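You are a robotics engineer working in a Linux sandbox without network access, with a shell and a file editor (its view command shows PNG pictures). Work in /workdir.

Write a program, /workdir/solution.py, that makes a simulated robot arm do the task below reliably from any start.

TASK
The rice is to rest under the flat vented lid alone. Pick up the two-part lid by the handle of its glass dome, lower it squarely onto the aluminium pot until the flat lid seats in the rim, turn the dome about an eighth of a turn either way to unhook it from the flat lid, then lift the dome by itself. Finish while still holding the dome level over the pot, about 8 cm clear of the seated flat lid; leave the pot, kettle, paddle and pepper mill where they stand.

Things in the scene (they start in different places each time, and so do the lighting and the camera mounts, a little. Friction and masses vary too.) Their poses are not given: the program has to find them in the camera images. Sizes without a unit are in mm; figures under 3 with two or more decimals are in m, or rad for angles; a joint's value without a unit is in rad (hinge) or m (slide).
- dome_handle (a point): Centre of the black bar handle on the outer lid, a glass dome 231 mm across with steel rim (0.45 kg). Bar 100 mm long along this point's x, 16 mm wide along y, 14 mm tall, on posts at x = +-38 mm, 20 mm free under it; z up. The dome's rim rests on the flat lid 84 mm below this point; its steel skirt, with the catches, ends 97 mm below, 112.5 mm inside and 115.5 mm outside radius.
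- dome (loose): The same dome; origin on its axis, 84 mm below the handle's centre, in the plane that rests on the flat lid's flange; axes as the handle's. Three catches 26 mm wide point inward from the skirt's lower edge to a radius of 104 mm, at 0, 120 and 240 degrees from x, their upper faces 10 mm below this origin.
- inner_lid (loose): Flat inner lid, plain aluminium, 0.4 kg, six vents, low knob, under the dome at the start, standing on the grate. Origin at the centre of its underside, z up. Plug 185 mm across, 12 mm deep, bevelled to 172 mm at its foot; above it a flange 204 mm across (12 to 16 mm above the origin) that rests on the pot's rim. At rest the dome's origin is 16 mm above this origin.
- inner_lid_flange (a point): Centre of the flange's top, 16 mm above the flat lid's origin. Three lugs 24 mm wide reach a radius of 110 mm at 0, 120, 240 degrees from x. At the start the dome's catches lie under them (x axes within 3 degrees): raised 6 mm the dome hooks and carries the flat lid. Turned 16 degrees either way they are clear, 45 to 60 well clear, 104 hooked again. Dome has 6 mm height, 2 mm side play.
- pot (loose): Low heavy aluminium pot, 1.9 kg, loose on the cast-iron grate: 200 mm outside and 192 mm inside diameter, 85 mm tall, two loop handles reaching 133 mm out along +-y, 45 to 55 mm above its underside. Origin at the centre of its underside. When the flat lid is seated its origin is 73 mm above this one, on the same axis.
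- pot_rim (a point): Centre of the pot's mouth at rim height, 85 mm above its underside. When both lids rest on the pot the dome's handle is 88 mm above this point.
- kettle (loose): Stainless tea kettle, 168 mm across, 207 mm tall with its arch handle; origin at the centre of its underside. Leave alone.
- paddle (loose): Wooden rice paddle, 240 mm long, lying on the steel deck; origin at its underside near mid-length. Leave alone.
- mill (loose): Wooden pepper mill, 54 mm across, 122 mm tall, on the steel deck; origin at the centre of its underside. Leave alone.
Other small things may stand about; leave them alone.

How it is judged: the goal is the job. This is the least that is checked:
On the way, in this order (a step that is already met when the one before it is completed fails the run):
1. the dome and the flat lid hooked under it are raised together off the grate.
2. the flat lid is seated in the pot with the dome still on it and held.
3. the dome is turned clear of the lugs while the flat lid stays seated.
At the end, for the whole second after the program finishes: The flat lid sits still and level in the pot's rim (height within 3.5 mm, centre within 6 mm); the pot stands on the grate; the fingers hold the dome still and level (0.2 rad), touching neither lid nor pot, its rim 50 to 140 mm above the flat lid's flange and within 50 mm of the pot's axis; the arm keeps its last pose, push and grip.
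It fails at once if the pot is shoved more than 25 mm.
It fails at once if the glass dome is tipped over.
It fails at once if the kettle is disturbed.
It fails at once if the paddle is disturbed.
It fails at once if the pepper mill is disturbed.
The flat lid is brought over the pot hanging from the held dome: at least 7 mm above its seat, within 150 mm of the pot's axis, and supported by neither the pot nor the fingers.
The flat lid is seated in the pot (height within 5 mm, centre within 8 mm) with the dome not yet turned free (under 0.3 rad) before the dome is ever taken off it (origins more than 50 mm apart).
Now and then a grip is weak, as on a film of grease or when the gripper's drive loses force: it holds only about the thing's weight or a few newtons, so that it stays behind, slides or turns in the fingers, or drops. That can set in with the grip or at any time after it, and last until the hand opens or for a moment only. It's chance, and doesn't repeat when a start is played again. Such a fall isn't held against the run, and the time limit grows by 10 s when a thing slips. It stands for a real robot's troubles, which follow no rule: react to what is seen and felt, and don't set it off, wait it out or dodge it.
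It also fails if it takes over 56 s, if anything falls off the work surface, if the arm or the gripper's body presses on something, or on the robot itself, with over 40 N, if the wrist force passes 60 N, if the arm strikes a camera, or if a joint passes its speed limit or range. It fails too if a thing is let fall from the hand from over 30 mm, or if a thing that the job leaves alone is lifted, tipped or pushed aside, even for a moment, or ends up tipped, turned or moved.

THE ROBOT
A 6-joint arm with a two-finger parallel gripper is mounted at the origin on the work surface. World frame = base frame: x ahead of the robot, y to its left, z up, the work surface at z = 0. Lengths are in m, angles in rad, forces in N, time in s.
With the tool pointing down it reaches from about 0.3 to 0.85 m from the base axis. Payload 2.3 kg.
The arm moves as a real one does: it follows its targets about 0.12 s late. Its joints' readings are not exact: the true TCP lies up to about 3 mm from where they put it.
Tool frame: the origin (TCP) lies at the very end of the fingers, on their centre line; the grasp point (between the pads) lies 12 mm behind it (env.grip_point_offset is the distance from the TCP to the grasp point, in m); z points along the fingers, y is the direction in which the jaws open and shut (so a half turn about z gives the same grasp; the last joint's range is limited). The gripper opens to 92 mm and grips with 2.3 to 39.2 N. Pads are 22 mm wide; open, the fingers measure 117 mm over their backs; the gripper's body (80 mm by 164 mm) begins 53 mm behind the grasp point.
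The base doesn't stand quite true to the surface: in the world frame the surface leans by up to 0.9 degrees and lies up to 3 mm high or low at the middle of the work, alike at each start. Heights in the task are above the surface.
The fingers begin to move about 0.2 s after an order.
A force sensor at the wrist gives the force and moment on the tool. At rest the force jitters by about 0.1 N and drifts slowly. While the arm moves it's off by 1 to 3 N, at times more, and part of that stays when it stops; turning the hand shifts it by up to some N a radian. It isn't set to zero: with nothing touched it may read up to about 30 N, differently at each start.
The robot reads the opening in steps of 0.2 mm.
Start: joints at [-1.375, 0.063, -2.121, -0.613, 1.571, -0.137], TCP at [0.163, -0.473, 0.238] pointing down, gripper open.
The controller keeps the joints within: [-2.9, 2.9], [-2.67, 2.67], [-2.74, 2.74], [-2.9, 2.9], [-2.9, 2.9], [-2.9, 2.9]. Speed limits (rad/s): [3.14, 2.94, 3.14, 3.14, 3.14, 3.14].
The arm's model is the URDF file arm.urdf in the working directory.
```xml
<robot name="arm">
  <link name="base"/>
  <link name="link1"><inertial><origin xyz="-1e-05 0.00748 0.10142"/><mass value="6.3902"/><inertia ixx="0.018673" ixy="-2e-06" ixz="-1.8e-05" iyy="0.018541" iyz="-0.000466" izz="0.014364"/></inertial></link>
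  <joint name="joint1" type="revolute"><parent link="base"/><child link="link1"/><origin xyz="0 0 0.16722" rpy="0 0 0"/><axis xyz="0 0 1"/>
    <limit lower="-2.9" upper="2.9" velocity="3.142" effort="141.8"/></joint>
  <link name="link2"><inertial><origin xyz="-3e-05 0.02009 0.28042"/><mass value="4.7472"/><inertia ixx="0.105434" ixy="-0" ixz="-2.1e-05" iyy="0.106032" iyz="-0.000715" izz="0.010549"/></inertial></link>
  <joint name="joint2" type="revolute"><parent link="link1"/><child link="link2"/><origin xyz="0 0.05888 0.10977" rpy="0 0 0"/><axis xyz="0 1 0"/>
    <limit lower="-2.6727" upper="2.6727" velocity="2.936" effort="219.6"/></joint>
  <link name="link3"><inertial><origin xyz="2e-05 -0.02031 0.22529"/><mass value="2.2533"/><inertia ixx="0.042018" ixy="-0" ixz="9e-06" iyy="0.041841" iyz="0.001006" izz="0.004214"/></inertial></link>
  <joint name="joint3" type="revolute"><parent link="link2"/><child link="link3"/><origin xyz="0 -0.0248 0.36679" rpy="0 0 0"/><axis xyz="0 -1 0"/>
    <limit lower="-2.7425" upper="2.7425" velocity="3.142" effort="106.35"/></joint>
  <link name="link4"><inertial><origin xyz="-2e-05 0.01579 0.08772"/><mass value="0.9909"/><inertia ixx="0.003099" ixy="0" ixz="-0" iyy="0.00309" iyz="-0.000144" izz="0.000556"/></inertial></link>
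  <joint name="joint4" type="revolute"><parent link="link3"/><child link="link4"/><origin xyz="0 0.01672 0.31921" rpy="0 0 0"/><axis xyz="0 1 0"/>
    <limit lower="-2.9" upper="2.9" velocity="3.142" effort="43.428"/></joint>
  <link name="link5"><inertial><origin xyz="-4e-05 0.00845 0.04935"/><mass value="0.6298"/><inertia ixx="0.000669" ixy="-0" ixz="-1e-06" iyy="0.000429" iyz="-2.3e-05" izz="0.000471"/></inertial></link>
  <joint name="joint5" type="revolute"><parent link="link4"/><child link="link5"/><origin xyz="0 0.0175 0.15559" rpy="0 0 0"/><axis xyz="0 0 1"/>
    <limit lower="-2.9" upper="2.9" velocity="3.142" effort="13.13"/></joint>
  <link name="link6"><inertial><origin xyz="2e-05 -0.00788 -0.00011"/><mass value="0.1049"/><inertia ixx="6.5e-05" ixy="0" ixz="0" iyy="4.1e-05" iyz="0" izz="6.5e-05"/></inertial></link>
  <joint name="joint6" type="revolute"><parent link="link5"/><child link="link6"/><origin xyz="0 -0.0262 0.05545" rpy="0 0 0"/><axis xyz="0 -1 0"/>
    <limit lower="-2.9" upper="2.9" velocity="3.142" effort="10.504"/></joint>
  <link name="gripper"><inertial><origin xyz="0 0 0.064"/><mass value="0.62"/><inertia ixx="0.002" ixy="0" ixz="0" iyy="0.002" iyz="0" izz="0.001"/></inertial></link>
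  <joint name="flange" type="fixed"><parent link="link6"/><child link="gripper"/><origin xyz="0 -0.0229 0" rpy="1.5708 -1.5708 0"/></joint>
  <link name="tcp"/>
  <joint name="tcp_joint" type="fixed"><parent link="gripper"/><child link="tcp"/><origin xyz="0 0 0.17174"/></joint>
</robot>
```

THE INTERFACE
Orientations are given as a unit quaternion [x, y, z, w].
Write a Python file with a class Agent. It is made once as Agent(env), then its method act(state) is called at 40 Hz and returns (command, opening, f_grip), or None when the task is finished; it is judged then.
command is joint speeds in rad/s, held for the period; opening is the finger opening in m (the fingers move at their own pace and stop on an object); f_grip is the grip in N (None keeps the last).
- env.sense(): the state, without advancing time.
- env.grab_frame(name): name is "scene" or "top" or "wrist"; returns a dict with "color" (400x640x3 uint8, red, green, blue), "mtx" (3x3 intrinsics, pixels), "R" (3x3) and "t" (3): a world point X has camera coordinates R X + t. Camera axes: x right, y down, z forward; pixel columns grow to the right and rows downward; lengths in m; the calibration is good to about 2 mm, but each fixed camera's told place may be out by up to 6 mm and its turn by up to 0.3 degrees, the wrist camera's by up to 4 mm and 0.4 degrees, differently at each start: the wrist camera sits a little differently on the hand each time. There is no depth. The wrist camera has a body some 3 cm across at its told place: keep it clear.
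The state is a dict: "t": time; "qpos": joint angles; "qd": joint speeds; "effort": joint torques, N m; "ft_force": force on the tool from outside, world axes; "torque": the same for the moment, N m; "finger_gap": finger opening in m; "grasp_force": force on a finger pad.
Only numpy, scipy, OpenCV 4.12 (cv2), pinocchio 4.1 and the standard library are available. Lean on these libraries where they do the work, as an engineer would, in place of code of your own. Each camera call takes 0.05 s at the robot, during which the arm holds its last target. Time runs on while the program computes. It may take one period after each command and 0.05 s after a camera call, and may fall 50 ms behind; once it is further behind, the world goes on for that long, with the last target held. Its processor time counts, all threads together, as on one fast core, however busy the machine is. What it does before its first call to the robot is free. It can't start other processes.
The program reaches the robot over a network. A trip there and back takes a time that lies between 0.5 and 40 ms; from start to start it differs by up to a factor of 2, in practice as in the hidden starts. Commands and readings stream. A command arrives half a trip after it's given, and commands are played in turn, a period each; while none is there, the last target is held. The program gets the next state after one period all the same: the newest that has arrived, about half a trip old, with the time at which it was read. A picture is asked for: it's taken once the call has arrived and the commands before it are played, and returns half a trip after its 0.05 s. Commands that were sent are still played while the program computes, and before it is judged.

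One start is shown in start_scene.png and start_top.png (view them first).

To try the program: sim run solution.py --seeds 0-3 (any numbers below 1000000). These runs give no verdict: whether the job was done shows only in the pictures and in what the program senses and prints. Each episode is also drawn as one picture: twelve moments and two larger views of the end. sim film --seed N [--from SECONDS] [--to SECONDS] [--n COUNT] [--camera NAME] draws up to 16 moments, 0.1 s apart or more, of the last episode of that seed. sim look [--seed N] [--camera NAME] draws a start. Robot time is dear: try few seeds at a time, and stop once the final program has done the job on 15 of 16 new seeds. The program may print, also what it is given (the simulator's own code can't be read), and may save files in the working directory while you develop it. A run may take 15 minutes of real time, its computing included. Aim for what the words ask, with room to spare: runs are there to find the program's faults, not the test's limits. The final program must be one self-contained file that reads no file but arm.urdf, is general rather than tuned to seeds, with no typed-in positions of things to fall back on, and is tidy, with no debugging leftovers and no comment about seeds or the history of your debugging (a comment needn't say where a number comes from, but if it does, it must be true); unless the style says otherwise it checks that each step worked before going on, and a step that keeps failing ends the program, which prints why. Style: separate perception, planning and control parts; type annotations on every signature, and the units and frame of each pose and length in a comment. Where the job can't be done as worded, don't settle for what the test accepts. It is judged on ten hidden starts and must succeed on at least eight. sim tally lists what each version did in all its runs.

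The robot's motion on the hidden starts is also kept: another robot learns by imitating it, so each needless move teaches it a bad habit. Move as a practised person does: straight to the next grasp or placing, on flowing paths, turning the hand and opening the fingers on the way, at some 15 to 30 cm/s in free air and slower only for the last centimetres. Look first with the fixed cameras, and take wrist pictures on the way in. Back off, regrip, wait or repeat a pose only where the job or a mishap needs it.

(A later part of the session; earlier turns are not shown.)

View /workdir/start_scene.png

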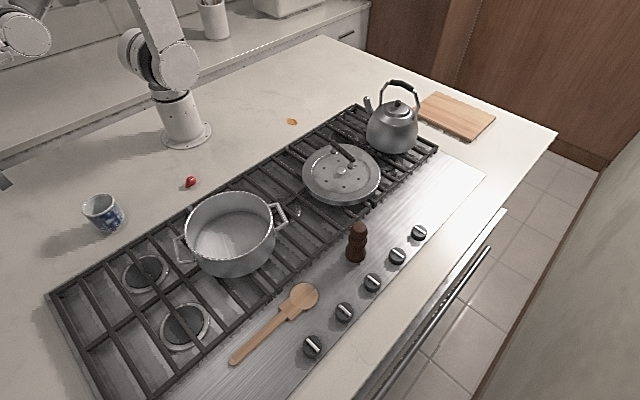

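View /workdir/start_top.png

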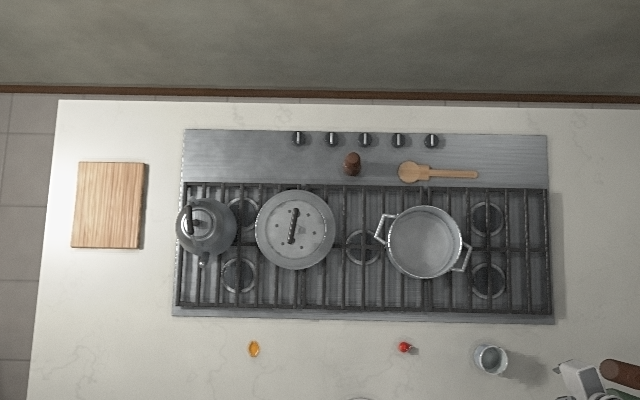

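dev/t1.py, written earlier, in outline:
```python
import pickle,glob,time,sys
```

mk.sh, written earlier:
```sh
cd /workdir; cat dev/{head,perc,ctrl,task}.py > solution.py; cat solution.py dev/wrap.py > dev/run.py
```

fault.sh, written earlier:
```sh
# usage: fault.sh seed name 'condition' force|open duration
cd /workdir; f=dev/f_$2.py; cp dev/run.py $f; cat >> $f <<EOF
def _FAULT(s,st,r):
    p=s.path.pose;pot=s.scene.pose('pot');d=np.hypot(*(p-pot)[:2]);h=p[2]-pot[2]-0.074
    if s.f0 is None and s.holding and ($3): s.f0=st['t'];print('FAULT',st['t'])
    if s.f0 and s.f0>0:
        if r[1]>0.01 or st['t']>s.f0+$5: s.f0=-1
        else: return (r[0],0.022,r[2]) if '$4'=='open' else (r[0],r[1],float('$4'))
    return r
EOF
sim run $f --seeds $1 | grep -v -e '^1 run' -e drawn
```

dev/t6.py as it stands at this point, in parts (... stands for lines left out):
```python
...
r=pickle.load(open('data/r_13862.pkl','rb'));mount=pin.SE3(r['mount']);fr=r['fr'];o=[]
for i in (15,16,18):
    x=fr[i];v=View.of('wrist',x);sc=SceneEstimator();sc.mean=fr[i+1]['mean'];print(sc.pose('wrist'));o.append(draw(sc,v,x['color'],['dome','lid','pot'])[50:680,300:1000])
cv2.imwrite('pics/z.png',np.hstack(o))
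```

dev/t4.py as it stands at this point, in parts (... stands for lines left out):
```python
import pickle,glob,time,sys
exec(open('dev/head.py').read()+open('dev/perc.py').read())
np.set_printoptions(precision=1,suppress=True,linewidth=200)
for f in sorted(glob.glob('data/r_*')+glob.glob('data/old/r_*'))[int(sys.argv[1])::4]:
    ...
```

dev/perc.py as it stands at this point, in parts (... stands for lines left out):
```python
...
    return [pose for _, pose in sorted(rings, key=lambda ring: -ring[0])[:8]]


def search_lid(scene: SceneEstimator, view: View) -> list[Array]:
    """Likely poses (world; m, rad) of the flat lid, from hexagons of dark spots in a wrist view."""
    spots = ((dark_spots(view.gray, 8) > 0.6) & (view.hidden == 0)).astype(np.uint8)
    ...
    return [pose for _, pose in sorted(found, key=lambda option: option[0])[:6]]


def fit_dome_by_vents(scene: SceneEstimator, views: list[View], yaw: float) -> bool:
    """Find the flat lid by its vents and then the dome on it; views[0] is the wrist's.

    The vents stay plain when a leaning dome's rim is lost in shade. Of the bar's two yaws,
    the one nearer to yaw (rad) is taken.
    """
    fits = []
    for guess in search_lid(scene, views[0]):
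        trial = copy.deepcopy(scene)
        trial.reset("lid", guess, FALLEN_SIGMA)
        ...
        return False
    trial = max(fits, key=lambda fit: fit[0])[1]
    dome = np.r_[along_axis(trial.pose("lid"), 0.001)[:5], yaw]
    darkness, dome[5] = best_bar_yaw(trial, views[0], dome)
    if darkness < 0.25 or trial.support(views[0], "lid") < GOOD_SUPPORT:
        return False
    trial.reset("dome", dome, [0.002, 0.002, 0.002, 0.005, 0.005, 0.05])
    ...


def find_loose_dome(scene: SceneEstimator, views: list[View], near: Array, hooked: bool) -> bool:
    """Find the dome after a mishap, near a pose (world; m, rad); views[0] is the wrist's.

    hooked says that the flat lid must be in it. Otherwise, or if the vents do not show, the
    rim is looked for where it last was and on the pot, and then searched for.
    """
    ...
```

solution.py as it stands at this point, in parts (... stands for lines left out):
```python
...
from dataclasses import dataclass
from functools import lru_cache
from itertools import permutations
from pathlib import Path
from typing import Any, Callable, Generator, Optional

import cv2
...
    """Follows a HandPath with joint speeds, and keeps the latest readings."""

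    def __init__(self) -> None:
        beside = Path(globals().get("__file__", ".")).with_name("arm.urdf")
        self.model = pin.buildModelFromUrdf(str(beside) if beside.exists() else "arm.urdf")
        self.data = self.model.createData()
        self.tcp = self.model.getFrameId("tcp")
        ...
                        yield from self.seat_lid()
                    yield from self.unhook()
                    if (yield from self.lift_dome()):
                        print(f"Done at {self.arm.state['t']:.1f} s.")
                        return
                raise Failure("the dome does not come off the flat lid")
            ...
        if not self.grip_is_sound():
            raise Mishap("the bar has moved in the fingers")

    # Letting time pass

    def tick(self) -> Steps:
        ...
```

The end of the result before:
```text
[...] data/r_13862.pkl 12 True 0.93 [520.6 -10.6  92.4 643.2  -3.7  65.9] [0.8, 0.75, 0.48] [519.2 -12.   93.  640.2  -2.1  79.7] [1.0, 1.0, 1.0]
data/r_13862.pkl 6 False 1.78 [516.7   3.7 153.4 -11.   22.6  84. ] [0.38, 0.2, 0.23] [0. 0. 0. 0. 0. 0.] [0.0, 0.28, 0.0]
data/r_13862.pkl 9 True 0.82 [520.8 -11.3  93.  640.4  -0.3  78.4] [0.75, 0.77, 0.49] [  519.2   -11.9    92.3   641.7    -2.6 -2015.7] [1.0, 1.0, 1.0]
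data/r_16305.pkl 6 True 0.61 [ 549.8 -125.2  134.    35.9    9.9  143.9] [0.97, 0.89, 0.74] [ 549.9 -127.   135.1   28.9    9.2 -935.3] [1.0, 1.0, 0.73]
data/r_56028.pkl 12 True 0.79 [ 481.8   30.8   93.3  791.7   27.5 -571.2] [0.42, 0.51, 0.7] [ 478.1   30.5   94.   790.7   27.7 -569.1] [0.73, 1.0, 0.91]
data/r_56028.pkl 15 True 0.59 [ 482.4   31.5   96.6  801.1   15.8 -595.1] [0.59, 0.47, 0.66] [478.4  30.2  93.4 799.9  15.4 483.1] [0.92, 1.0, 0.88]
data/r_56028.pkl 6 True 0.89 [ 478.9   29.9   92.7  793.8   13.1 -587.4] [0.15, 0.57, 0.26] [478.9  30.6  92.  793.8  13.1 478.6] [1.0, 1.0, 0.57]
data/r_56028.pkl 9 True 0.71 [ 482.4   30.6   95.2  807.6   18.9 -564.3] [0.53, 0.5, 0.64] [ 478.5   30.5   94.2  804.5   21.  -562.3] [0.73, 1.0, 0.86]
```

```bash
cd /workdir; cat > dev/t6.py <<'E'
import pickle,sys
sys.path.insert(0,'dev')
from t1 import *
np.set_printoptions(precision=1,suppress=True,linewidth=200)
o=[]
for n,i in(('old/r_40854',5),('old/r_70600',5),('r_13862',6)):
    r=pickle.load(open(f'data/{n}.pkl','rb'));mount=pin.SE3(r['mount']);fr=r['fr'];x=fr[i];v=View.of('wrist',x);v.hide_gripper(mount,x['st']['finger_gap'])
    sc=SceneEstimator();sc.mean=x['mean'].copy();sc.cov=x['cov'].copy();print(n,[p*1e3 for p in search_lid(sc,v)])
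    im=x['color'][...,::-1].copy();m=(dark_spots(v.gray,8)>.6)&(v.hidden==0);im[m]=(0,0,255);o.append(im);st=cv2.connectedComponentsWithStats(m.astype(np.uint8))[2];print(sorted(st[:,4])[::-1][:30])
cv2.imwrite('pics/z.png',np.hstack(o))
E
python dev/t6.py | sed 's/np.int32//g'
```

View /workdir/pics/z.png

```text
old/r_40854 []
[(255174), (37), (37), (37), (33), (29), (23), (23), (21), (18), (18), (18), (17), (17), (17), (17), (16), (15), (15), (14), (14), (14), (14), (13), (13), (13), (12), (12), (11), (11)]
old/r_70600 [array([ 528.3,    2.1,  106.2, -540. ,  473.3, 2047.7]), array([ 529.4,   -0.2,  111.8, -447.7,  597.9,  970.3])]
[(255285), (35), (34), (34), (23), (23), (21), (21), (20), (20), (19), (19), (18), (18), (18), (18), (17), (17), (17), (16), (15), (15), (14), (13), (13), (13), (13), (12), (12), (12)]
r_13862 [array([ 517.8,  -10.7,   90. ,  641.3,    9.4, 1125.6]), array([517.8, -10.8,  90.2, 636.9,  11.9,  78.9]), array([ 517.3,  -11.5,   85.5,  624.7,    3.6, -967.8]), array([ 598.8,  219.3,  203.6, -453. ,  221.7, -142.1])]
[(254953), (32), (32), (28), (28), (27), (27), (27), (27), (26), (26), (26), (25), (24), (24), (24), (23), (23), (22), (21), (21), (21), (21), (20), (19), (19), (17), (17), (16), (14)]
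```

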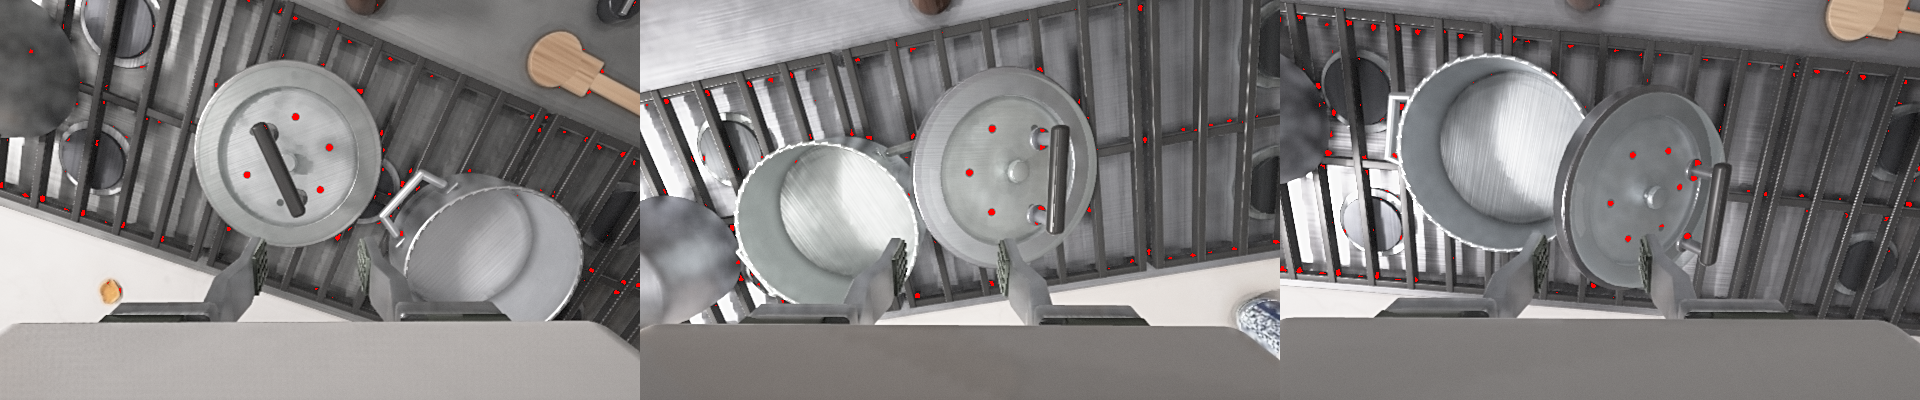

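```bash
cd /workdir; python - <<'E'
def rep(s,a,b):
    assert s.count(a)==1,a
    return s.replace(a,b)
def cut(s,a,b,new):
    i=s.index(a);j=s.index(b,i);return s[:i]+new+s[j:]
s=open('dev/perc.py').read()
s=cut(s,"def search_lid","def fit_dome_by_vents",'''def spot_centres(view: View, radius: int, min_area: int) -> Array:
    """Pixels (n, 2) of the dark spots that fit inside radius (pixels), largest first."""
    spots = ((dark_spots(view.gray, radius) > 0.5) & (view.hidden == 0)).astype(np.uint8)
    _, _, stats, centres = cv2.connectedComponentsWithStats(spots)
    order = 1 + np.argsort(-stats[1:, cv2.CC_STAT_AREA])
    return centres[order[stats[order, cv2.CC_STAT_AREA] >= min_area]]


def search_lid(scene: SceneEstimator, wrist: View, side: View) -> list[Array]:
    """Likely poses (world; m, rad) of the flat lid, from its vents in two views.

    Any three dark spots in the wrist view may be neighbouring vents; both views then vote.
    """
    spots = spot_centres(wrist, 8, 8)[:24]
    voters = [(view, scene.extrinsic(view), centres)
              for view, centres in ((wrist, spots), (side, spot_centres(side, 4, 1))) if len(centres)]
    to_world, found = scene.extrinsic(wrist).inverse(), []
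    for trio in map(np.array, permutations(spots, 3)):
        (ax, ay), (bx, by) = trio[1] - trio[0], trio[2] - trio[1]
        if ax * by - ay * bx < 200 or max(np.hypot(ax, ay), np.hypot(bx, by)) > 95:
            continue
        _, turns, shifts = cv2.solveP3P(VENTS[:3], trio, wrist.mtx, None, cv2.SOLVEPNP_AP3P)
        for turn, shift in zip(turns, shifts):
            lid = to_world * pin.SE3(pin.exp3(turn.ravel()), shift.ravel())
            if lid.rotation[2, 2] > 0.45 and abs(lid.translation[2] - scene.pose("pot")[2]) < 0.1:
                misses = [np.linalg.norm(view.pixels(VENTS, extrinsic * lid)[:, None] - centres,
                                         axis=2).min(axis=1) for view, extrinsic, centres in voters]
                found.append((np.minimum(misses, 7.0).sum(), to_pose(lid)))
    return [pose for _, pose in sorted(found, key=lambda option: option[0])[:6]]


''')
s=rep(s,"search_lid(scene, views[0])","search_lid(scene, *views[:2])")
s=rep(s,"the dome on it; views[0] is the wrist's.","the dome on it; views: wrist, scene, top.")
s=rep(s,"best_bar_yaw(trial, views[0], dome)\n    if darkness < 0.25 or trial.support(views[0], \"lid\") < GOOD_SUPPORT:","max(best_bar_yaw(trial, view, dome) for view in views[:2])\n    if darkness < 0.25 or min(trial.support(view, \"lid\") for view in views[:2]) < 0.6:")
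s=rep(s,"""near a pose (world; m, rad); views[0] is the wrist's.

    hooked""","""near a pose (world; m, rad); views: wrist, scene, top.

    hooked""")
open('dev/perc.py','w').write(s)
E
bash dev/mk.sh; for i in 0 1 2 3; do OMP_NUM_THREADS=1 python dev/t4.py $i > data/t$i.txt & done; wait; sort data/t?.txt; mkdir -p data/old2; mv data/r_* data/old2/
bash dev/fault.sh 11 a 'd<0.115' 2.3 9 > data/a.txt & bash dev/fault.sh 17 b 'd<0.14' 2.3 9 > data/b.txt &  bash dev/fault.sh 19 c 'd<0.16' 2.3 9 > data/c.txt & wait; cat data/[a-c].txt
```

```text
data/old/r_20370.pkl 6 True 0.47 [ 495.9 -194.7  123.3   -4.3    1.7 -497.2] [0.97, 0.86, 0.72] [ 495.9 -195.2  124.4   -5.8   -0.3  590.2] [1.0, 1.0, 0.73]
data/old/r_29724.pkl 9 True 0.56 [ 557.1  156.8  117.3   -7.     5.9 1245.5] [0.93, 0.81, 0.7] [ 558.9  156.8  117.4  -10.6    1.8 1459.4] [1.0, 0.94, 0.73]
data/old/r_32887.pkl 5 True 0.45 [ 515.5 -193.5   50.7   -7.3    7.  -182.3] [0.97, 0.91, 0.71] [  517.   -197.4    51.3    -8.2     6.6 -1234. ] [1.0, 1.0, 0.76]
data/old/r_36858.pkl 7 True 0.38 [ 467.7 -142.   123.9   -7.8    1.4 -635.1] [0.96, 0.71, 0.76] [ 468.7 -143.4  125.2   -8.2    0.  -597.6] [1.0, 1.0, 0.58]
data/old/r_40854.pkl 5 True 0.5 [515.2 110.4  47.5  -6.7  10.6 758.2] [1.0, 0.87, 0.7] [  513.5   111.3    47.5   -14.4     7.7 -1416.7] [1.0, 1.0, 0.5]
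data/old/r_49826.pkl 8 True 0.34 [ 524.8 -171.2  122.6   -5.     4.8 1076.3] [0.94, 0.86, 0.77] [ 525.  -172.7  123.6   -3.4    4.9  261.8] [1.0, 1.0, 0.63]
data/old/r_56028.pkl 12 True 0.34 [ 478.7   29.8   93.1  796.4   12.2 -594.7] [0.25, 0.51, 0.3] [ 478.7   30.5   92.4  796.4   12.2 1528.1] [1.0, 1.0, 0.57]
data/old/r_56028.pkl 6 True 0.6 [ 478.7   29.9   92.6  796.3   13.  -647.4] [0.13, 0.5, 0.31] [ 478.7   30.7   91.9  796.3   13.  2571.9] [1.0, 1.0, 0.62]
data/old/r_56028.pkl 9 True 0.49 [ 478.6   29.9   92.8  794.9   12.1 -542.6] [0.19, 0.55, 0.26] [ 478.6   30.6   92.1  794.9   12.1 1526.9] [1.0, 1.0, 0.63]
data/old/r_64116.pkl 8 True 0.42 [ 524.9 -208.8  122.1   -8.1    7.8 1266.7] [1.0, 0.9, 0.78] [ 524.3 -208.7  123.2  -10.9    7.2 -621.6] [1.0, 1.0, 0.74]
data/old/r_70600.pkl 5 True 0.44 [ 514.7    0.5   73.6  371.3    2.6 -196.4] [0.84, 0.97, 0.62] [516.3  -4.6  71.4 365.5   1.  855.6] [0.87, 1.0, 0.52]
data/old/r_70600.pkl 8 True 0.47 [ 514.8    0.5   73.5  369.    -5.5 -194. ] [0.76, 0.95, 0.58] [516.3  -4.3  71.3 362.4  -7.9 855.9] [0.93, 1.0, 0.26]
data/old/r_88185.pkl 6 True 0.5 [538.  -65.2 134.2  -3.    3.5 453.4] [1.0, 0.84, 0.75] [  538.    -63.5   135.1    -7.8     0.7 -1594.4] [1.0, 1.0, 0.77]
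data/r_13862.pkl 12 True 0.52 [521.3 -13.4  93.1 638.4  -2.6  53. ] [0.57, 0.71, 0.29] [ 518.6  -11.3   92.2  641.2   -1.9 1127.4] [0.88, 1.0, 1.0]
data/r_13862.pkl 6 True 0.62 [519.6  -9.9  91.8 637.2   1.   60.8] [0.67, 0.76, 0.44] [517.8 -10.7  91.4 639.    0.   84.4] [1.0, 1.0, 0.28]
data/r_13862.pkl 9 True 0.48 [520.8 -11.3  93.  640.4   0.2  78.4] [0.75, 0.77, 0.52] [ 519.2  -11.8   92.3  642.1   -2.  -968.5] [1.0, 1.0, 1.0]
data/r_16305.pkl 6 True 0.44 [ 549.8 -125.2  134.    35.6    9.6  143.5] [0.96, 0.89, 0.74] [ 549.9 -127.   135.2   28.4    8.7  112. ] [1.0, 1.0, 0.73]
data/r_56028.pkl 12 True 0.55 [ 481.9   30.8   93.5  794.8   24.1 -572.3] [0.45, 0.51, 0.68] [ 477.9   30.5   94.   793.2   25.  -575.2] [0.77, 1.0, 0.91]
data/r_56028.pkl 15 True 0.54 [ 482.6   31.6   96.8  797.7   16.7 -575.4] [0.63, 0.51, 0.68] [478.2  30.3  93.5 796.9  16.7 484.1] [0.96, 1.0, 0.88]
data/r_56028.pkl 6 True 0.59 [ 478.9   29.9   92.7  793.6   13.1 -535.1] [0.17, 0.56, 0.27] [478.9  30.6  92.  793.6  13.1 478.7] [1.0, 1.0, 0.57]
data/r_56028.pkl 9 True 0.55 [ 479.4   29.6   94.2  809.8   35.3 -551.8] [0.29, 0.51, 0.47] [  479.3    30.4    93.6   809.8    35.3 -2666.4] [0.73, 1.0, 0.86]
seed 11: ran (20.12 s, 0.2 s of it while the program computed)
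  peaks (forces smoothed over 0.04 s; joint_speed as a share of its limit): {'wrist_N': 18.19, 'joint_speed': 0.35}
  printed:
    3.4 held [ -1.1  -0.4 -71.9  -3.4   5.8   0. ] lid 1 -dome [  0.4  -0.2  -0.4  -2.2   2.4 -19.5] -seat [   1.  -322.1  -71.7   -3.4    6.3]
    5.5 held [ -1.1  -0.3 -72.4  -2.4   5.    0.2] lid 1 -dome [  2.   -0.2  -5.9  -2.7   1.  -19.5] -seat [   2.2 -152.8   43.7   -0.4   -0.7]
    FAULT 5.575
    At 5.7 s the dome has slipped out of the fingers.
    10.7 held [ -4.2  -0.2 -71.1  -1.6   4.   -3. ] lid 1 -dome [ 0.2 -2.3 -5.8 -2.3  2.5 25.9] -seat [   9.6 -145.8  -27.2  805.4    7. ]
    13.3 held [ -3.2  -0.8 -72.3  -7.4  -1.2   1.6] lid 1 -dome [-0.2 -6.2 -5.9 -5.1  1.5 -1.1] -seat [   5.2 -161.2   40.6  -13.2    0.4]
    15.8 held [ -3.5  -0.9 -72.5  -9.3   2.3   2.3] lid 1 -dome [-0.4 -5.3  0.6 -1.1  4.8 -0.4] -seat [ 0.5 -2.7 -1.  -0.3  5.6]
    17.0 held [ -2.9  -0.7 -72.   -7.1   0.1   0.9] lid 1 -dome [  -0.1   -2.9   -2.1   -1.1    8.8 -695.7] -seat [ 0.5 -3.8 -1.2 -0.2  7.2]
    18.8 held [ -2.6  -0.6 -71.7  -6.1   1.6   0.9] lid 1 -dome [  -1.1   -0.4  -85.8   -1.1    4.9 -835. ] -seat [ 0.3 -4.  -1.7 -0.7  6.4]
    Done at 18.8 s.
    /workdir/data/r_56028.pkl
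seed 17: ran (19.49 s, 0.21 s of it while the program computed)
  peaks (forces smoothed over 0.04 s; joint_speed as a share of its limit): {'wrist_N': 9.86, 'joint_speed': 0.3}
  printed:
    3.4 held [ -1.4   0.3 -70.5   2.8   4.9  -0.3] lid 1 -dome [ 0.3 -0.9  1.1 -2.2  1.1 40.8] -seat [ -62.9 -335.6  -68.5   -0.2    4. ]
    FAULT 5.3667
    5.4 held [ -2.4   0.  -86.7   0.3  22.4   0.1] lid 1 -dome [ 1.9 -1.6 -4.8 -2.2 -2.8 40.7] -seat [ -27.6 -150.8   28.7   -6.1   11. ]
    At 5.5 s the dome has slipped out of the fingers.
    10.4 held [ -1.1   0.2 -71.2   3.1   4.   -0.8] lid 1 -dome [-1.4 -0.8 -0.5 -2.5 -2.1 12.9] -seat [ -27.3 -163.2  -28.6  644.9   -6.2]
    12.8 held [ -0.9  -0.2 -71.1  -2.5   3.    0.7] lid 1 -dome [ 2.9 -4.  -6.3  0.1  1.2 -6.1] -seat [ -16.8 -155.    42.    -5.3   -2.4]
    15.2 held [ -0.9  -0.4 -71.9  -4.8   4.2   1.4] lid 1 -dome [ 1.9 -3.5  0.6  0.   1.9 -7. ] -seat [ 1.7 -1.5 -0.1 -2.1 -0.9]
    16.4 held [ -1.1  -0.1 -71.2  -1.4   4.7   0.2] lid 1 -dome [   0.2   -0.6   -2.8   -1.2    0.2 -688.1] -seat [ 1.  -0.4 -0.   0.1  1.5]
    18.2 held [ -1.    0.1 -71.7   1.7   3.7  -0.7] lid 1 -dome [  -0.5   -0.7  -84.5   -3.2   -0.9 -835.1] -seat [ 1.  -0.3 -0.2 -0.5  0.8]
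    Done at 18.2 s.
    /workdir/data/r_13862.pkl
seed 19: ran (20.65 s, 0.17 s of it while the program computed)
  peaks (forces smoothed over 0.04 s; joint_speed as a share of its limit): {'wrist_N': 9.42, 'joint_speed': 0.3}
  printed:
    4.5 held [ -2.3  -0.1 -71.6  -1.7   6.7   0.8] lid 1 -dome [ 0.6 -2.6 -0.9 -1.4  3.1 -4.4] -seat [  9.9 361.2 -76.6  -3.    7.4]
    FAULT 6.5833
    At 6.7 s the dome has slipped out of the fingers.
    11.5 held [ -2.    0.5 -72.2   1.8   6.6   0.9] lid 1 -dome [ 2.4  4.3 -2.1 -0.1  3.   5.3] -seat [   5.7  170.1  -37.  -619.9    1. ]
    13.9 held [ -1.9   0.7 -71.8   5.8   4.8  -0.1] lid 1 -dome [ 2.9  4.4 -5.3 -5.8  3.3  5.3] -seat [  4.9 157.5  42.9  -1.3  -0.4]
    16.3 held [ -1.9   0.8 -71.2   7.    6.1  -0.5] lid 1 -dome [ 2.1  3.6  0.  -2.3  3.6  7.1] -seat [ 1.7  1.2  0.4 -2.1  2.2]
    17.5 held [ -1.7   0.6 -71.2   5.2   4.5  -0.8] lid 1 -dome [  -0.2    2.    -2.5   -0.1    5.5 -683.1] -seat [ 0.4  1.6  0.2 -0.4  4.3]
    19.3 held [ -1.4   0.3 -71.7   2.3   2.4  -0.5] lid 1 -dome [  -1.     0.1  -85.2    2.3    9.  -837.1] -seat [ 0.4  2.2 -0.4  1.8  4.9]
    Done at 19.3 s.
    /workdir/data/r_40802.pkl
```

```bash
cd /workdir; tail -c +26500 solution.py | head -c 29900
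```

```text
nge(-4, 5) for j in range(-4, 5)]
    rings = []
    for tilt in (t for t in tilts if abs(t) < 0.6):
        for z in np.arange(lowest + 0.7 * DOME_RADIUS * np.sin(abs(tilt)), rim_z + 0.03, 0.016):
            plane = np.r_[near[:2], z + DOME_EDGE_Z, tilt.real, tilt.imag, near[5]]
            score, centre = find_rings(view, extrinsic, to_se3(plane), (120, 120), DOME_RADIUS, 1)[0]
            rings.append((score, along_axis(np.r_[centre, plane[3:]], -DOME_EDGE_Z)))
    return [pose for _, pose in sorted(rings, key=lambda ring: -ring[0])[:8]]


def spot_centres(view: View, radius: int, min_area: int) -> Array:
    """Pixels (n, 2) of the dark spots that fit inside radius (pixels), largest first."""
    spots = ((dark_spots(view.gray, radius) > 0.5) & (view.hidden == 0)).astype(np.uint8)
    _, _, stats, centres = cv2.connectedComponentsWithStats(spots)
    order = 1 + np.argsort(-stats[1:, cv2.CC_STAT_AREA])
    return centres[order[stats[order, cv2.CC_STAT_AREA] >= min_area]]


def search_lid(scene: SceneEstimator, wrist: View, side: View) -> list[Array]:
    """Likely poses (world; m, rad) of the flat lid, from its vents in two views.

    Any three dark spots in the wrist view may be neighbouring vents; both views then vote.
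    """
    spots = spot_centres(wrist, 8, 8)[:24]
    voters = [(view, scene.extrinsic(view), centres)
              for view, centres in ((wrist, spots), (side, spot_centres(side, 4, 1))) if len(centres)]
    to_world, found = scene.extrinsic(wrist).inverse(), []
    for trio in map(np.array, permutations(spots, 3)):
        (ax, ay), (bx, by) = trio[1] - trio[0], trio[2] - trio[1]
        if ax * by - ay * bx < 200 or max(np.hypot(ax, ay), np.hypot(bx, by)) > 95:
            continue
        _, turns, shifts = cv2.solveP3P(VENTS[:3], trio, wrist.mtx, None, cv2.SOLVEPNP_AP3P)
        for turn, shift in zip(turns, shifts):
            lid = to_world * pin.SE3(pin.exp3(turn.ravel()), shift.ravel())
            if lid.rotation[2, 2] > 0.45 and abs(lid.translation[2] - scene.pose("pot")[2]) < 0.1:
                misses = [np.linalg.norm(view.pixels(VENTS, extrinsic * lid)[:, None] - centres,
                                         axis=2).min(axis=1) for view, extrinsic, centres in voters]
                found.append((np.minimum(misses, 7.0).sum(), to_pose(lid)))
    return [pose for _, pose in sorted(found, key=lambda option: option[0])[:6]]


def fit_dome_by_vents(scene: SceneEstimator, views: list[View], yaw: float) -> bool:
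    """Find the flat lid by its vents and then the dome on it; views: wrist, scene, top.

    The vents stay plain when a leaning dome's rim is lost in shade. Of the bar's two yaws,
    the one nearer to yaw (rad) is taken.
    """
    fits = []
    for guess in search_lid(scene, *views[:2]):
        trial = copy.deepcopy(scene)
        trial.reset("lid", guess, FALLEN_SIGMA)
        if trial.update(views, ["lid"], 0.012)["lid"] >= MIN_SUPPORT:
            fits.append((sum(trial.support(view, "lid") for view in views), trial))
    if not fits:
        return False
    trial = max(fits, key=lambda fit: fit[0])[1]
    dome = np.r_[along_axis(trial.pose("lid"), 0.001)[:5], yaw]
    darkness, dome[5] = max(best_bar_yaw(trial, view, dome) for view in views[:2])
    if darkness < 0.25 or min(trial.support(view, "lid") for view in views[:2]) < 0.6:
        return False
    trial.reset("dome", dome, [0.002, 0.002, 0.002, 0.005, 0.005, 0.05])
    trial.update(views, ["dome"], 0.005)
    scene.mean, scene.cov = trial.mean, trial.cov
    return True


def fit_loose_dome(scene: SceneEstimator, views: list[View], guess: Array,
                   yaw: float) -> tuple[float, SceneEstimator]:
    """Merit and result of fitting the dome to views from a guess (world; m, rad).

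    views[0] is the wrist's. Of the bar's two yaws, the one nearer to yaw (rad) is taken.
    The merit is zero unless the wrist and a fixed camera both show the dome there.
    """
    wrist, trial, pose = views[0], copy.deepcopy(scene), guess
    for used, reach, windows in (([wrist], 0.008, (8.0, 6.0, 4.0, 2.0)),
                                 (views, 0.012, (4.0, 4.0, 2.5)), (views, 0.0, (3.0, 2.0, 1.5))):
        bar_yaw = best_bar_yaw(trial, wrist, pose)[1]
        trial.reset("dome", np.r_[pose[:5], yaw + wrap(bar_yaw - yaw, np.pi)], FALLEN_SIGMA)
        trial.update(used, ["dome"], reach, windows)
        pose = trial.pose("dome")
    darkness = best_bar_yaw(trial, wrist, pose)[0]
    support = [trial.support(view, "dome") for view in views]
    shown = min(support[0], max(support[1:])) > GOOD_SUPPORT and darkness > 0.25
    return shown * (darkness + sum(support)), trial


def find_loose_dome(scene: SceneEstimator, views: list[View], near: Array, hooked: bool) -> bool:
    """Find the dome after a mishap, near a pose (world; m, rad); views: wrist, scene, top.

    hooked says that the flat lid must be in it. Otherwise, or if the vents do not show, the
    rim is looked for where it last was and on the pot, and then searched for.
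    """
    if not (hooked and fit_dome_by_vents(scene, views, near[5])):
        likely = [scene.pose("dome"), seat_pose(scene.pose("pot"), near[5])]
        fits = [fit_loose_dome(scene, views, guess, near[5]) for guess in likely]
        if not any(merit for merit, _ in fits):
            fits += [fit_loose_dome(scene, views, guess, near[5])
                     for guess in search_dome(scene, views[0], near)]
        merit, best = max(fits, key=lambda fit: fit[0])
        if not merit:
            return False
        scene.mean, scene.cov = best.mean, best.cov
    off = scene.pose("dome") - scene.pose("pot")
    for height in (LID_DEPTH - POT_HEIGHT, SEAT_Z):
        if abs(off[2] - height) < 0.006 and np.hypot(*off[3:5]) < 0.03:
            scene.rest_dome(height)
    return True


# ----------------------------------------------------------------------------
# Planning
# ----------------------------------------------------------------------------
PERIOD = 0.025          # s
TRAVEL_SPEED = 0.28     # m/s, empty hand
CARRY_SPEED = 0.22      # m/s, with the lids
TURN_SPEED = 0.9        # rad/s
RAMP = 0.5              # s to reach a stroke's speed
GRIP_DEPTH = 0.014      # m from the fingertips back to the bar's centre
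RIM_CLEARANCE = 0.030   # m from the pot's rim up to the carried plug
TWIST = np.radians(48)  # of the dome against the flat lid
FINAL_LIFT = 0.085      # m from the flange up to the dome's rim
XY = np.array([1.0, 1.0, 0.0, 0.0, 0.0, 0.0])
Z = np.array([0.0, 0.0, 1.0, 0.0, 0.0, 0.0])
ANGLES = np.array([0.0, 0.0, 0.0, 1.0, 1.0, 1.0])


@dataclass
class Stroke:
    """A straight move at an even speed, with smooth ramps at both ends."""
    change: Array       # of the hand's pose (world; m, rad)
    start: float        # s on the path's clock
    duration: float     # s

    def share(self, clock: float) -> float:
        """The part (0..1) that is done at this time (s)."""
        ramp = min(RAMP, self.duration / 2)

        def covered(time: float) -> float:
            rising = min(max(time, 0.0), ramp)
            return (rising - ramp / np.pi * np.sin(np.pi * rising / ramp)) / 2 + max(time - ramp, 0)

        time, cruise = clock - self.start, self.duration - ramp
        return (covered(time) - covered(time - cruise)) / cruise


class HandPath:
    """The hand's target (world; m, rad) as a sum of strokes, which blend where they overlap."""

    def __init__(self, pose: Array) -> None:
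        self.pose = pose.copy()
        self.rate = np.zeros(6)
        self.clock = 0.0
        self.strokes: list[Stroke] = []

    def goal(self) -> Array:
        """The pose (world; m, rad) at which the planned strokes end."""
        return self.pose + sum(s.change * (1 - s.share(self.clock)) for s in self.strokes)

    def time_left(self) -> float:
        """Time (s) until the planned strokes end."""
        return max((s.start + s.duration - self.clock for s in self.strokes), default=0.0)

    def add(self, change: Array, duration: float, delay: float = 0.0) -> None:
        """Plan a change of pose (world; m, rad) that begins after delay (s)."""
        self.strokes.append(Stroke(change, self.clock + max(delay, 0.0), duration))

    def steer(self, goal: Array, duration: float = 0.0) -> None:
        """Bend the planned strokes, from now on, so that they end at goal (world; m, rad)."""
        change = goal - self.goal()
        self.add(change, max(duration, stroke_time(change, CARRY_SPEED)))

    def way_left(self) -> float:
        """Horizontal distance (m) to the goal."""
        return float(np.linalg.norm((self.goal() - self.pose)[:2]))

    def brake(self, time: float) -> None:
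        """Drop the planned strokes and come to rest within time (s)."""
        self.strokes = [Stroke(self.rate * time, self.clock - time, 2 * time)]

    def advance(self) -> Array:
        """The target (world; m, rad) one period on."""
        now, self.clock = self.clock, self.clock + PERIOD
        step = sum((s.change * (s.share(self.clock) - s.share(now)) for s in self.strokes),
                   np.zeros(6))
        self.pose, self.rate = self.pose + step, step / PERIOD
        self.strokes = [s for s in self.strokes if s.start + s.duration > self.clock + 1e-9]
        return self.pose


def stroke_time(change: Array, speed: float) -> float:
    """Duration (s) of a stroke (m, rad) that keeps to speed (m/s) and to TURN_SPEED."""
    cruise = max(np.linalg.norm(change[:3]) / speed, np.linalg.norm(change[3:]) / TURN_SPEED)
    return cruise + RAMP if cruise > RAMP else max(2 * np.sqrt(cruise * RAMP), 0.3)


def grasp_pose(dome: Array) -> Array:
    """The hand's pose for gripping the bar of a dome at this pose (both world; m, rad)."""
    return along_axis(dome, BAR_Z - GRIP_DEPTH)


def hand_pose(dome: Array, dome_in_hand: pin.SE3) -> Array:
    """The hand's pose that brings the held dome to this pose (both world; m, rad)."""
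    return to_pose(to_se3(dome) * dome_in_hand.inverse())


def plan_reach(path: HandPath, grasp: Array) -> None:
    """Swing over to a grasp (world; m, rad) and come down on it along its axis."""
    near = along_axis(grasp, 0.035)
    change = near - path.goal()
    across = stroke_time(change * (XY + ANGLES), TRAVEL_SPEED)
    vertical = stroke_time(change * Z, 0.15)
    if change[2] > 0:
        path.add(change * Z, vertical)
        path.add(change * (XY + ANGLES), across, vertical / 2)
    else:
        path.add(change * (XY + ANGLES), across)
        path.add(change * Z, vertical, across + 0.35 - vertical)
    path.add(grasp - near, 0.9, path.time_left() - (0.2 if change[2] > 0 else 0.45))


def plan_lift(path: HandPath, goal: Array, gentle: float, room: float) -> None:
    """Lift the hand and swing it to goal (world; m, rad).

    The first gentle (m) of the lift are slow. room (m) is the free way to the side, which
    the swing uses while the lift ends.
    """
    change = goal - path.goal() - Z * gentle
    ease = stroke_time(Z * gentle, 0.07)
    up = stroke_time(change * Z, 0.18)
    path.add(Z * gentle, ease)
    path.add(change * Z, up, 0.55 * ease)
    path.add(change * ANGLES, max(stroke_time(change * ANGLES, CARRY_SPEED), 0.6 * up),
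             path.time_left() - 0.6 * up)
    overlap = float(np.clip(room / CARRY_SPEED + 0.25, 0.1, 0.6))
    path.add(change * XY, stroke_time(change * XY, CARRY_SPEED), path.time_left() - overlap)


# ----------------------------------------------------------------------------
# Control
# ----------------------------------------------------------------------------
OPENING = 0.050         # m between the fingers on the way to the bar
GRIP_FORCE = 38.0       # N
JOINT_SPEED = 2.0       # rad/s
JOINT_MARGIN = 0.05     # rad
Command = tuple[Array, float, float]    # joint speeds (rad/s), opening (m), grip (N)
Steps = Generator[Command, None, Any]


class Mishap(Exception):
    """A step went wrong in a way that a new look and a new grip may mend."""


class Failure(Exception):
    """The job cannot go on."""


class Arm:
    """Follows a HandPath with joint speeds, and keeps the latest readings."""

    def __init__(self) -> None:
        self.model = pin.buildModelFromUrdf("arm.urdf")
        self.data = self.model.createData()
        self.tcp = self.model.getFrameId("tcp")
        self.state: dict[str, Any] = {}
        self.forces: list[float] = []       # along world z, N, one for each period
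        self.target = np.zeros(6)           # joint angles, rad
        self.opening = OPENING

    def read(self, state: dict[str, Any]) -> None:
        """Take in a new state."""
        if not self.state:
            self.target = np.array(state["qpos"], float)
        self.state = state
        self.forces.append(float(state["ft_force"][2]))

    def hand(self, joints: Optional[Array] = None) -> pin.SE3:
        """The hand's frame (world, m) at these joint angles (rad), or at the measured ones."""
        joints = np.array(self.state["qpos"]) if joints is None else joints
        pin.framesForwardKinematics(self.model, self.data, joints)
        return self.data.oMf[self.tcp] * TOOL_FROM_HAND

    def lift_force(self, periods: int) -> float:
        """Median upward force at the wrist (N, not zeroed) over the last periods."""
        return float(np.median(self.forces[-periods:]))

    def has_bar(self) -> bool:
        """Whether something is between the shut fingers."""
        return self.state["finger_gap"] > BAR_WIDTH - 0.005

    def grips_firmly(self) -> bool:
        """Whether the pads lie flat on the bar and press as hard as ordered."""
        return (abs(self.state["finger_gap"] - BAR_WIDTH) < 0.002
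                and self.state["grasp_force"] > 0.6 * GRIP_FORCE)

    def command(self, pose: Array) -> Command:
        """The command that takes the hand's target to pose (world; m, rad) in one period."""
        wanted, joints = to_se3(pose), self.target.copy()
        for _ in range(2):
            hand = self.hand(joints)
            error = np.r_[wanted.translation - hand.translation,
                          pin.log3(wanted.rotation @ hand.rotation.T)]
            jacobian = pin.computeFrameJacobian(self.model, self.data, joints, self.tcp,
                                                pin.LOCAL_WORLD_ALIGNED)
            joints += jacobian.T @ np.linalg.solve(jacobian @ jacobian.T + 1e-5 * np.eye(6), error)
        if np.any(np.abs(joints) > self.model.upperPositionLimit - JOINT_MARGIN):
            raise Failure("the path leaves the joints' range")
        speeds = (joints - self.target) / PERIOD
        speeds /= max(np.abs(speeds).max() / JOINT_SPEED, 1.0)
        self.target = self.target + speeds * PERIOD
        return speeds, self.opening, GRIP_FORCE


# ----------------------------------------------------------------------------
# The task
# ----------------------------------------------------------------------------
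CAMERAS = ("wrist", "scene", "top")
MAX_GRIPS = 5
MAX_LOOKS = 4           # for a fallen dome
MAX_TRIES = 3           # of a step within one grip
LAG = 0.15              # s by which the arm follows its target
HOOKED = np.radians(8)  # twist up to which the catches carry the flat lid safely
FREE = np.radians(30)   # twist from which they pass the lugs safely
EASE = 0.002            # m by which the dome is held off the flange while it turns
TOUCH_LOAD = 6.5        # N; more than either lid weighs, less than both
POT_KNOCK = (0.005, 0.005, 0.001, 0.0, 0.0, 0.0)    # m, rad that a knock may move the pot
POT_VIEW = 0.13         # m from the pot's axis, where the camera sees the rim past the dome


class Agent:
    """Runs the job as a coroutine that yields one command in each period."""

    def __init__(self, env: Any) -> None:
        self.env = env
        self.arm = Arm()
        self.scene = SceneEstimator()
        self.path = HandPath(np.zeros(6))
        self.mount = pin.SE3.Identity()     # hand -> wrist camera as told, m
        self.held = pin.SE3.Identity()      # the dome's frame in the hand's, m
        self.gripped = self.held            # the same when the fingers shut
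        self.holding = False
        self.unloaded = 0.0                 # upward wrist force with the hand empty, N
        self.eased = False                  # whether the hand bears the dome's weight on the pot
        self.twisted = False                # whether the dome has been turned on the flat lid
        self.home = np.zeros(6)             # where the lids first stood (world; m, rad)
        self.steps = self.job()

    def act(self, state: dict[str, Any]) -> Optional[Command]:
        """The next command, or None once the job is done or given up."""
        self.arm.read(state)
        try:
            return next(self.steps, None)
        except Failure as failure:
            print(f"Gave up at {state['t']:.1f} s: {failure}.")
            return None

    def job(self) -> Steps:
        """The whole job, taken up again from what is seen after each mishap."""
        self.path = HandPath(to_pose(self.arm.hand()))
        self.mount = self.look("wrist").extrinsic * self.arm.hand()
        if not any(survey(self.scene, self.look("top"), self.look("scene"))
                   for _ in range(MAX_TRIES)):
            raise Failure("the fixed cameras do not show the pot and the lids")
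        self.home = self.scene.pose("dome")
        for attempt in range(MAX_GRIPS):
            try:
                if attempt:
                    yield from self.let_go_and_look()
                yield from self.reach(look=not attempt)
                yield from self.grip()
                for _ in range(MAX_TRIES):
                    if not self.lid_seated():
                        yield from self.hook()
                        yield from self.seat_lid()
                    yield from self.unhook()
                    if (yield from self.lift_dome()):
                        self.report()
                        return
                raise Failure("the dome does not come off the flat lid")
            except Mishap as mishap:
                print(f"At {self.arm.state['t']:.1f} s {mishap}.")
        raise Failure(f"{MAX_GRIPS} grips went wrong")

    # Steps of the job

    def reach(self, look: bool) -> Steps:
        """Bring the open fingers around the bar; with look, correct the aim on the way in."""
        arm, scene, path = self.arm, self.scene, self.path
        plan_reach(path, grasp_pose(scene.pose("dome")))
        if look:
            yield from self.until(lambda: path.way_left() < 0.03)
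            if scene.update([self.look("wrist")], ["dome", "pot"], 0.015)["dome"] < MIN_SUPPORT:
                raise Mishap("the wrist camera does not show the dome where it was expected")
            path.steer(grasp_pose(scene.pose("dome")), 0.6)
        unloaded = arm.lift_force(20)
        while path.time_left() > 0.25:
            yield from self.tick()
            if arm.lift_force(2) - unloaded > 10.0:
                path.brake(PERIOD)
                raise Mishap("the fingers have struck something")

    def grip(self) -> Steps:
        """Shut the fingers on the bar, and see how the lids lie in the hand."""
        arm, scene = self.arm, self.scene
        arm.opening = 0.0
        self.unloaded = arm.lift_force(8)
        yield from self.until(lambda: not self.path.strokes and arm.grips_firmly(), 1.3)
        if not arm.grips_firmly():
            raise Mishap("the grip on the bar is not firm")
        self.holding, self.eased = True, False
        self.held = arm.hand().inverse() * to_se3(scene.pose("dome"))
        view = self.look_at_held_dome()
        self.gripped = self.held
        dome, lid = scene.pose("dome"), scene.pose("lid")
        if not self.twisted:
            lid = dome
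        elif not self.lid_seated():
            lid = np.r_[dome[:5], lid[5]]
        centred = (self.find_lid_or_assume(view, lid)
                   and np.linalg.norm((scene.pose("lid") - dome)[:3]) < 0.007)
        if not centred and scene.support(view, "dome") < 0.6:
            raise Mishap("the dome does not lie in the hand as planned")

    def hook(self) -> Steps:
        """Turn the catches back under the lugs, if a mishap has moved them."""
        if not self.dome_on_lid():
            raise Failure("the flat lid is out of its seat and the dome is off it")
        if abs(self.twist()) > HOOKED:
            dome = along_axis(self.scene.pose("dome"), EASE)
            dome[5] -= self.twist()
            self.path.steer(hand_pose(dome, self.held))
            yield from self.finish_strokes()
        self.twisted = False

    def seat_lid(self) -> Steps:
        """Carry the lids over the pot and lower them until the flat lid sits in the rim."""
        for _ in range(MAX_TRIES):
            rest = yield from self.carry()
            yield from self.lower(rest)
            view = self.look_at_held_dome()
            self.find_lid_or_assume(view, along_axis(self.scene.pose("dome"), -EASE))
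            if self.lid_seated():
                return
            print("The flat lid stands on the rim; lifting it for a new look at the pot.")
            self.scene.loosen("pot", POT_KNOCK)
        raise Failure("the flat lid does not seat in the pot")

    def carry(self) -> Steps:
        """Lift the lids and swing them over the pot, with a look at both on the way.

        Returns the pose (world; m, rad) at which the dome is to come to rest.
        """
        scene, path = self.scene, self.path
        height = RIM_CLEARANCE + LID_DEPTH - SEAT_Z + HOOK_PLAY
        rest = seat_pose(scene.pose("pot"), path.goal()[5])
        goal = hand_pose(along_axis(rest, height), self.held)
        distance = np.linalg.norm((scene.pose("dome") - rest)[:2])
        detour = distance < 0.8 * POT_VIEW
        if detour:
            aside = (self.home - rest) * XY
            goal += aside / np.linalg.norm(aside) * 0.8 * POT_VIEW
        plan_lift(path, goal, HOOK_PLAY + 0.002, distance - 2 * DOME_RADIUS - 0.02)
        yield from self.until(lambda: path.time_left() < 0.1 or (
            not detour and path.way_left() < POT_VIEW and goal[2] - path.pose[2] < 0.002))
        view = self.look_at_held_dome()
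        scene.update([view], ["pot"], 0.02)
        hanging = along_axis(scene.pose("dome"), -HOOK_PLAY)
        if not self.find_lid_or_assume(view, hanging) and not self.feels_both_lids():
            yield from self.give_up("the flat lid does not hang under the dome")
        # The plug and the catches have about equal room, so they share the lids' side play.
        play = np.clip((scene.pose("lid") - hanging) * XY, -0.005, 0.005)
        rest = seat_pose(scene.pose("pot"), rest[5]) - play / 2
        path.steer(hand_pose(along_axis(rest, height), self.held), 0.6)
        yield from self.until(lambda: path.time_left() < 0.4)
        return rest

    def lower(self, rest: Array) -> Steps:
        """Lower the dome towards its pose at rest (world; m, rad), feeling for the touch.

        Once the wrist is rid of more than the flat lid's weight, the dome has touched down;
        it is then eased up so that it neither rests on the flat lid nor carries it.
        """
        arm, path = self.arm, self.path
        bottom = hand_pose(rest, self.held)
        hanging = arm.lift_force(24)
        path.steer(bottom + Z * (LID_DEPTH + HOOK_PLAY), 0.7)
        yield from self.until(lambda: path.time_left() < 0.25
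                              or arm.lift_force(2) - hanging > TOUCH_LOAD)
        while (relief := arm.lift_force(2) - hanging) < TOUCH_LOAD:
            height = path.goal()[2] - bottom[2]
            if height < -0.012:
                yield from self.give_up("the dome finds nothing to rest on")
            speed = 0.03 if height > HOOK_PLAY and relief < 2.5 else 0.012
            path.add(-Z * speed * PERIOD, 0.1)
            yield from self.tick()
        path.brake(PERIOD)
        path.add(Z * (arm.hand().translation[2] + EASE - path.goal()[2]), 0.2)
        self.eased = True
        yield from self.until(lambda: not path.strokes)

    def unhook(self) -> Steps:
        """Turn the dome clear of the lugs, keeping it centred on the flat lid."""
        scene, path = self.scene, self.path

        def centred(yaw: float, height: float) -> Array:
            dome = np.r_[scene.pose("lid")[:3], scene.pose("pot")[3:5], yaw]
            return hand_pose(dome, self.held) * (1 - Z) + Z * height

        self.check_grip()
        if abs(self.twist()) > FREE or not self.dome_on_lid():
            return
        height = path.goal()[2] + (0.0 if self.eased else EASE)
        self.twisted = True
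        for _ in range(MAX_TRIES):
            turn = (-TWIST if self.twist() < -HOOKED else TWIST) - self.twist()
            yaw = scene.pose("dome")[5] + turn
            path.steer(centred(yaw, height))
            yield from self.until(lambda: path.time_left() < 0.3)
            view = self.look_at_held_dome()
            # The flat lid can only have stayed, or have been dragged the same way.
            find_lid(scene, view, scene.pose("lid") + (0, 0, 0, 0, 0, 0.4 * turn))
            self.check_grip()
            if abs(self.twist()) > FREE:
                path.steer(centred(yaw, height))
                yield from self.until(lambda: path.time_left() < 0.1)
                return
            print("The flat lid has turned along with the dome; setting the dome lower.")
            height -= 0.75 * EASE
        raise Failure("the flat lid keeps turning along with the dome")

    def lift_dome(self) -> Steps:
        """Raise the dome, level, over the pot, and return whether it is held there alone.

        If not, it is set back on the pot.
        """
        scene, path = self.scene, self.path
        lid = scene.pose("lid")
        rest = np.r_[lid[:3], scene.pose("pot")[3:5], path.goal()[5]]
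        plan_lift(path, hand_pose(along_axis(rest, FINAL_LIFT), self.held), 0.012, 0.0)
        yield from self.finish_strokes()
        view = self.look_at_held_dome()
        yield from self.tick()
        hanging = along_axis(scene.pose("dome"), -HOOK_PLAY)
        if not find_lid(scene, view, lid) and not find_lid(scene, view, hanging):
            yield from self.give_up("the flat lid is to be seen neither in the pot nor in the dome")
        if self.lid_seated() and self.grip_is_sound():
            return True
        print("The grip has given, or the flat lid has left its seat; setting the dome back.")
        yaw = scene.pose("lid")[5]
        yield from self.lower(rest)
        self.find_lid_or_assume(self.look_at_held_dome(), np.r_[rest[:5], yaw])
        return False

    def let_go_and_look(self) -> Steps:
        """Open the hand, draw it up a little, and find the dome again."""
        arm, scene, path = self.arm, self.scene, self.path
        self.holding = False
        arm.opening = OPENING
        path.brake(0.15)
        if arm.has_bar():
            yield from self.until(lambda: arm.state["finger_gap"] > OPENING - 0.015, 0.8)
        scene.loosen("pot", POT_KNOCK)
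        near = to_pose(arm.hand())
        path.steer(along_axis(path.goal(), 0.03))
        face_on = False
        for _ in range(MAX_LOOKS):
            yield from self.finish_strokes()
            views = [self.look(camera) for camera in CAMERAS]
            if not find_loose_dome(scene, views, near, hooked=not self.twisted):
                path.steer(path.goal() + Z * 0.05)
                continue
            near = scene.pose("dome")
            if face_on or np.hypot(*near[3:5]) < 0.15:
                return
            # A leaning dome is measured again, face on, on the way to its bar.
            plan_reach(path, along_axis(grasp_pose(near), 0.06))
            face_on = True
        raise Failure("the dome is not to be seen")

    # What is seen and felt

    def look(self, camera: str) -> View:
        """Take a picture."""
        view = View.of(camera, self.env.grab_frame(camera))
        if camera == "wrist":
            view.hide_gripper(self.mount, self.arm.state["finger_gap"])
        return view

    def look_at_held_dome(self) -> View:
        """Take a wrist picture and measure from it how the dome sits in the hand."""
        view = self.look("wrist")
        hand = view.extrinsic.inverse() * self.mount
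        self.held = find_held_dome(self.scene, view, hand, self.held)
        return view

    def find_lid_or_assume(self, view: View, guess: Array) -> bool:
        """Whether the flat lid is seen near guess (world; m, rad); if not, the guess stands."""
        seen = find_lid(self.scene, view, guess)
        if not seen:
            self.scene.reset("lid", guess, FALLEN_SIGMA)
        return seen

    def feels_both_lids(self) -> bool:
        """Whether more than the dome's weight hangs from the hand."""
        return self.unloaded - self.arm.lift_force(12) > TOUCH_LOAD

    def dome_on_lid(self) -> bool:
        """Whether the dome was last seen down over the flat lid's flange."""
        off = self.scene.pose("dome") - self.scene.pose("lid")
        return np.hypot(*off[:2]) < 0.01 and off[2] < HOOK_PLAY + 0.004

    def twist(self) -> float:
        """The dome's turn (rad) from the nearest hooked position on the flat lid."""
        return wrap(self.scene.pose("dome")[5] - self.scene.pose("lid")[5], 2 * np.pi / 3)

    def lid_seated(self) -> bool:
        """Whether the flat lid was last seen level and down in the pot's rim."""
        off = self.scene.pose("lid") - seat_pose(self.scene.pose("pot"), 0.0)
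        return np.hypot(*off[:2]) < 0.012 and abs(off[2]) < 0.0055 and np.hypot(*off[3:5]) < 0.04

    def grip_is_sound(self) -> bool:
        """Whether the grip is firm and the bar still lies where it was gripped."""
        slide = np.linalg.norm(self.held.act(UP * BAR_Z) - self.gripped.act(UP * BAR_Z))
        pi
```

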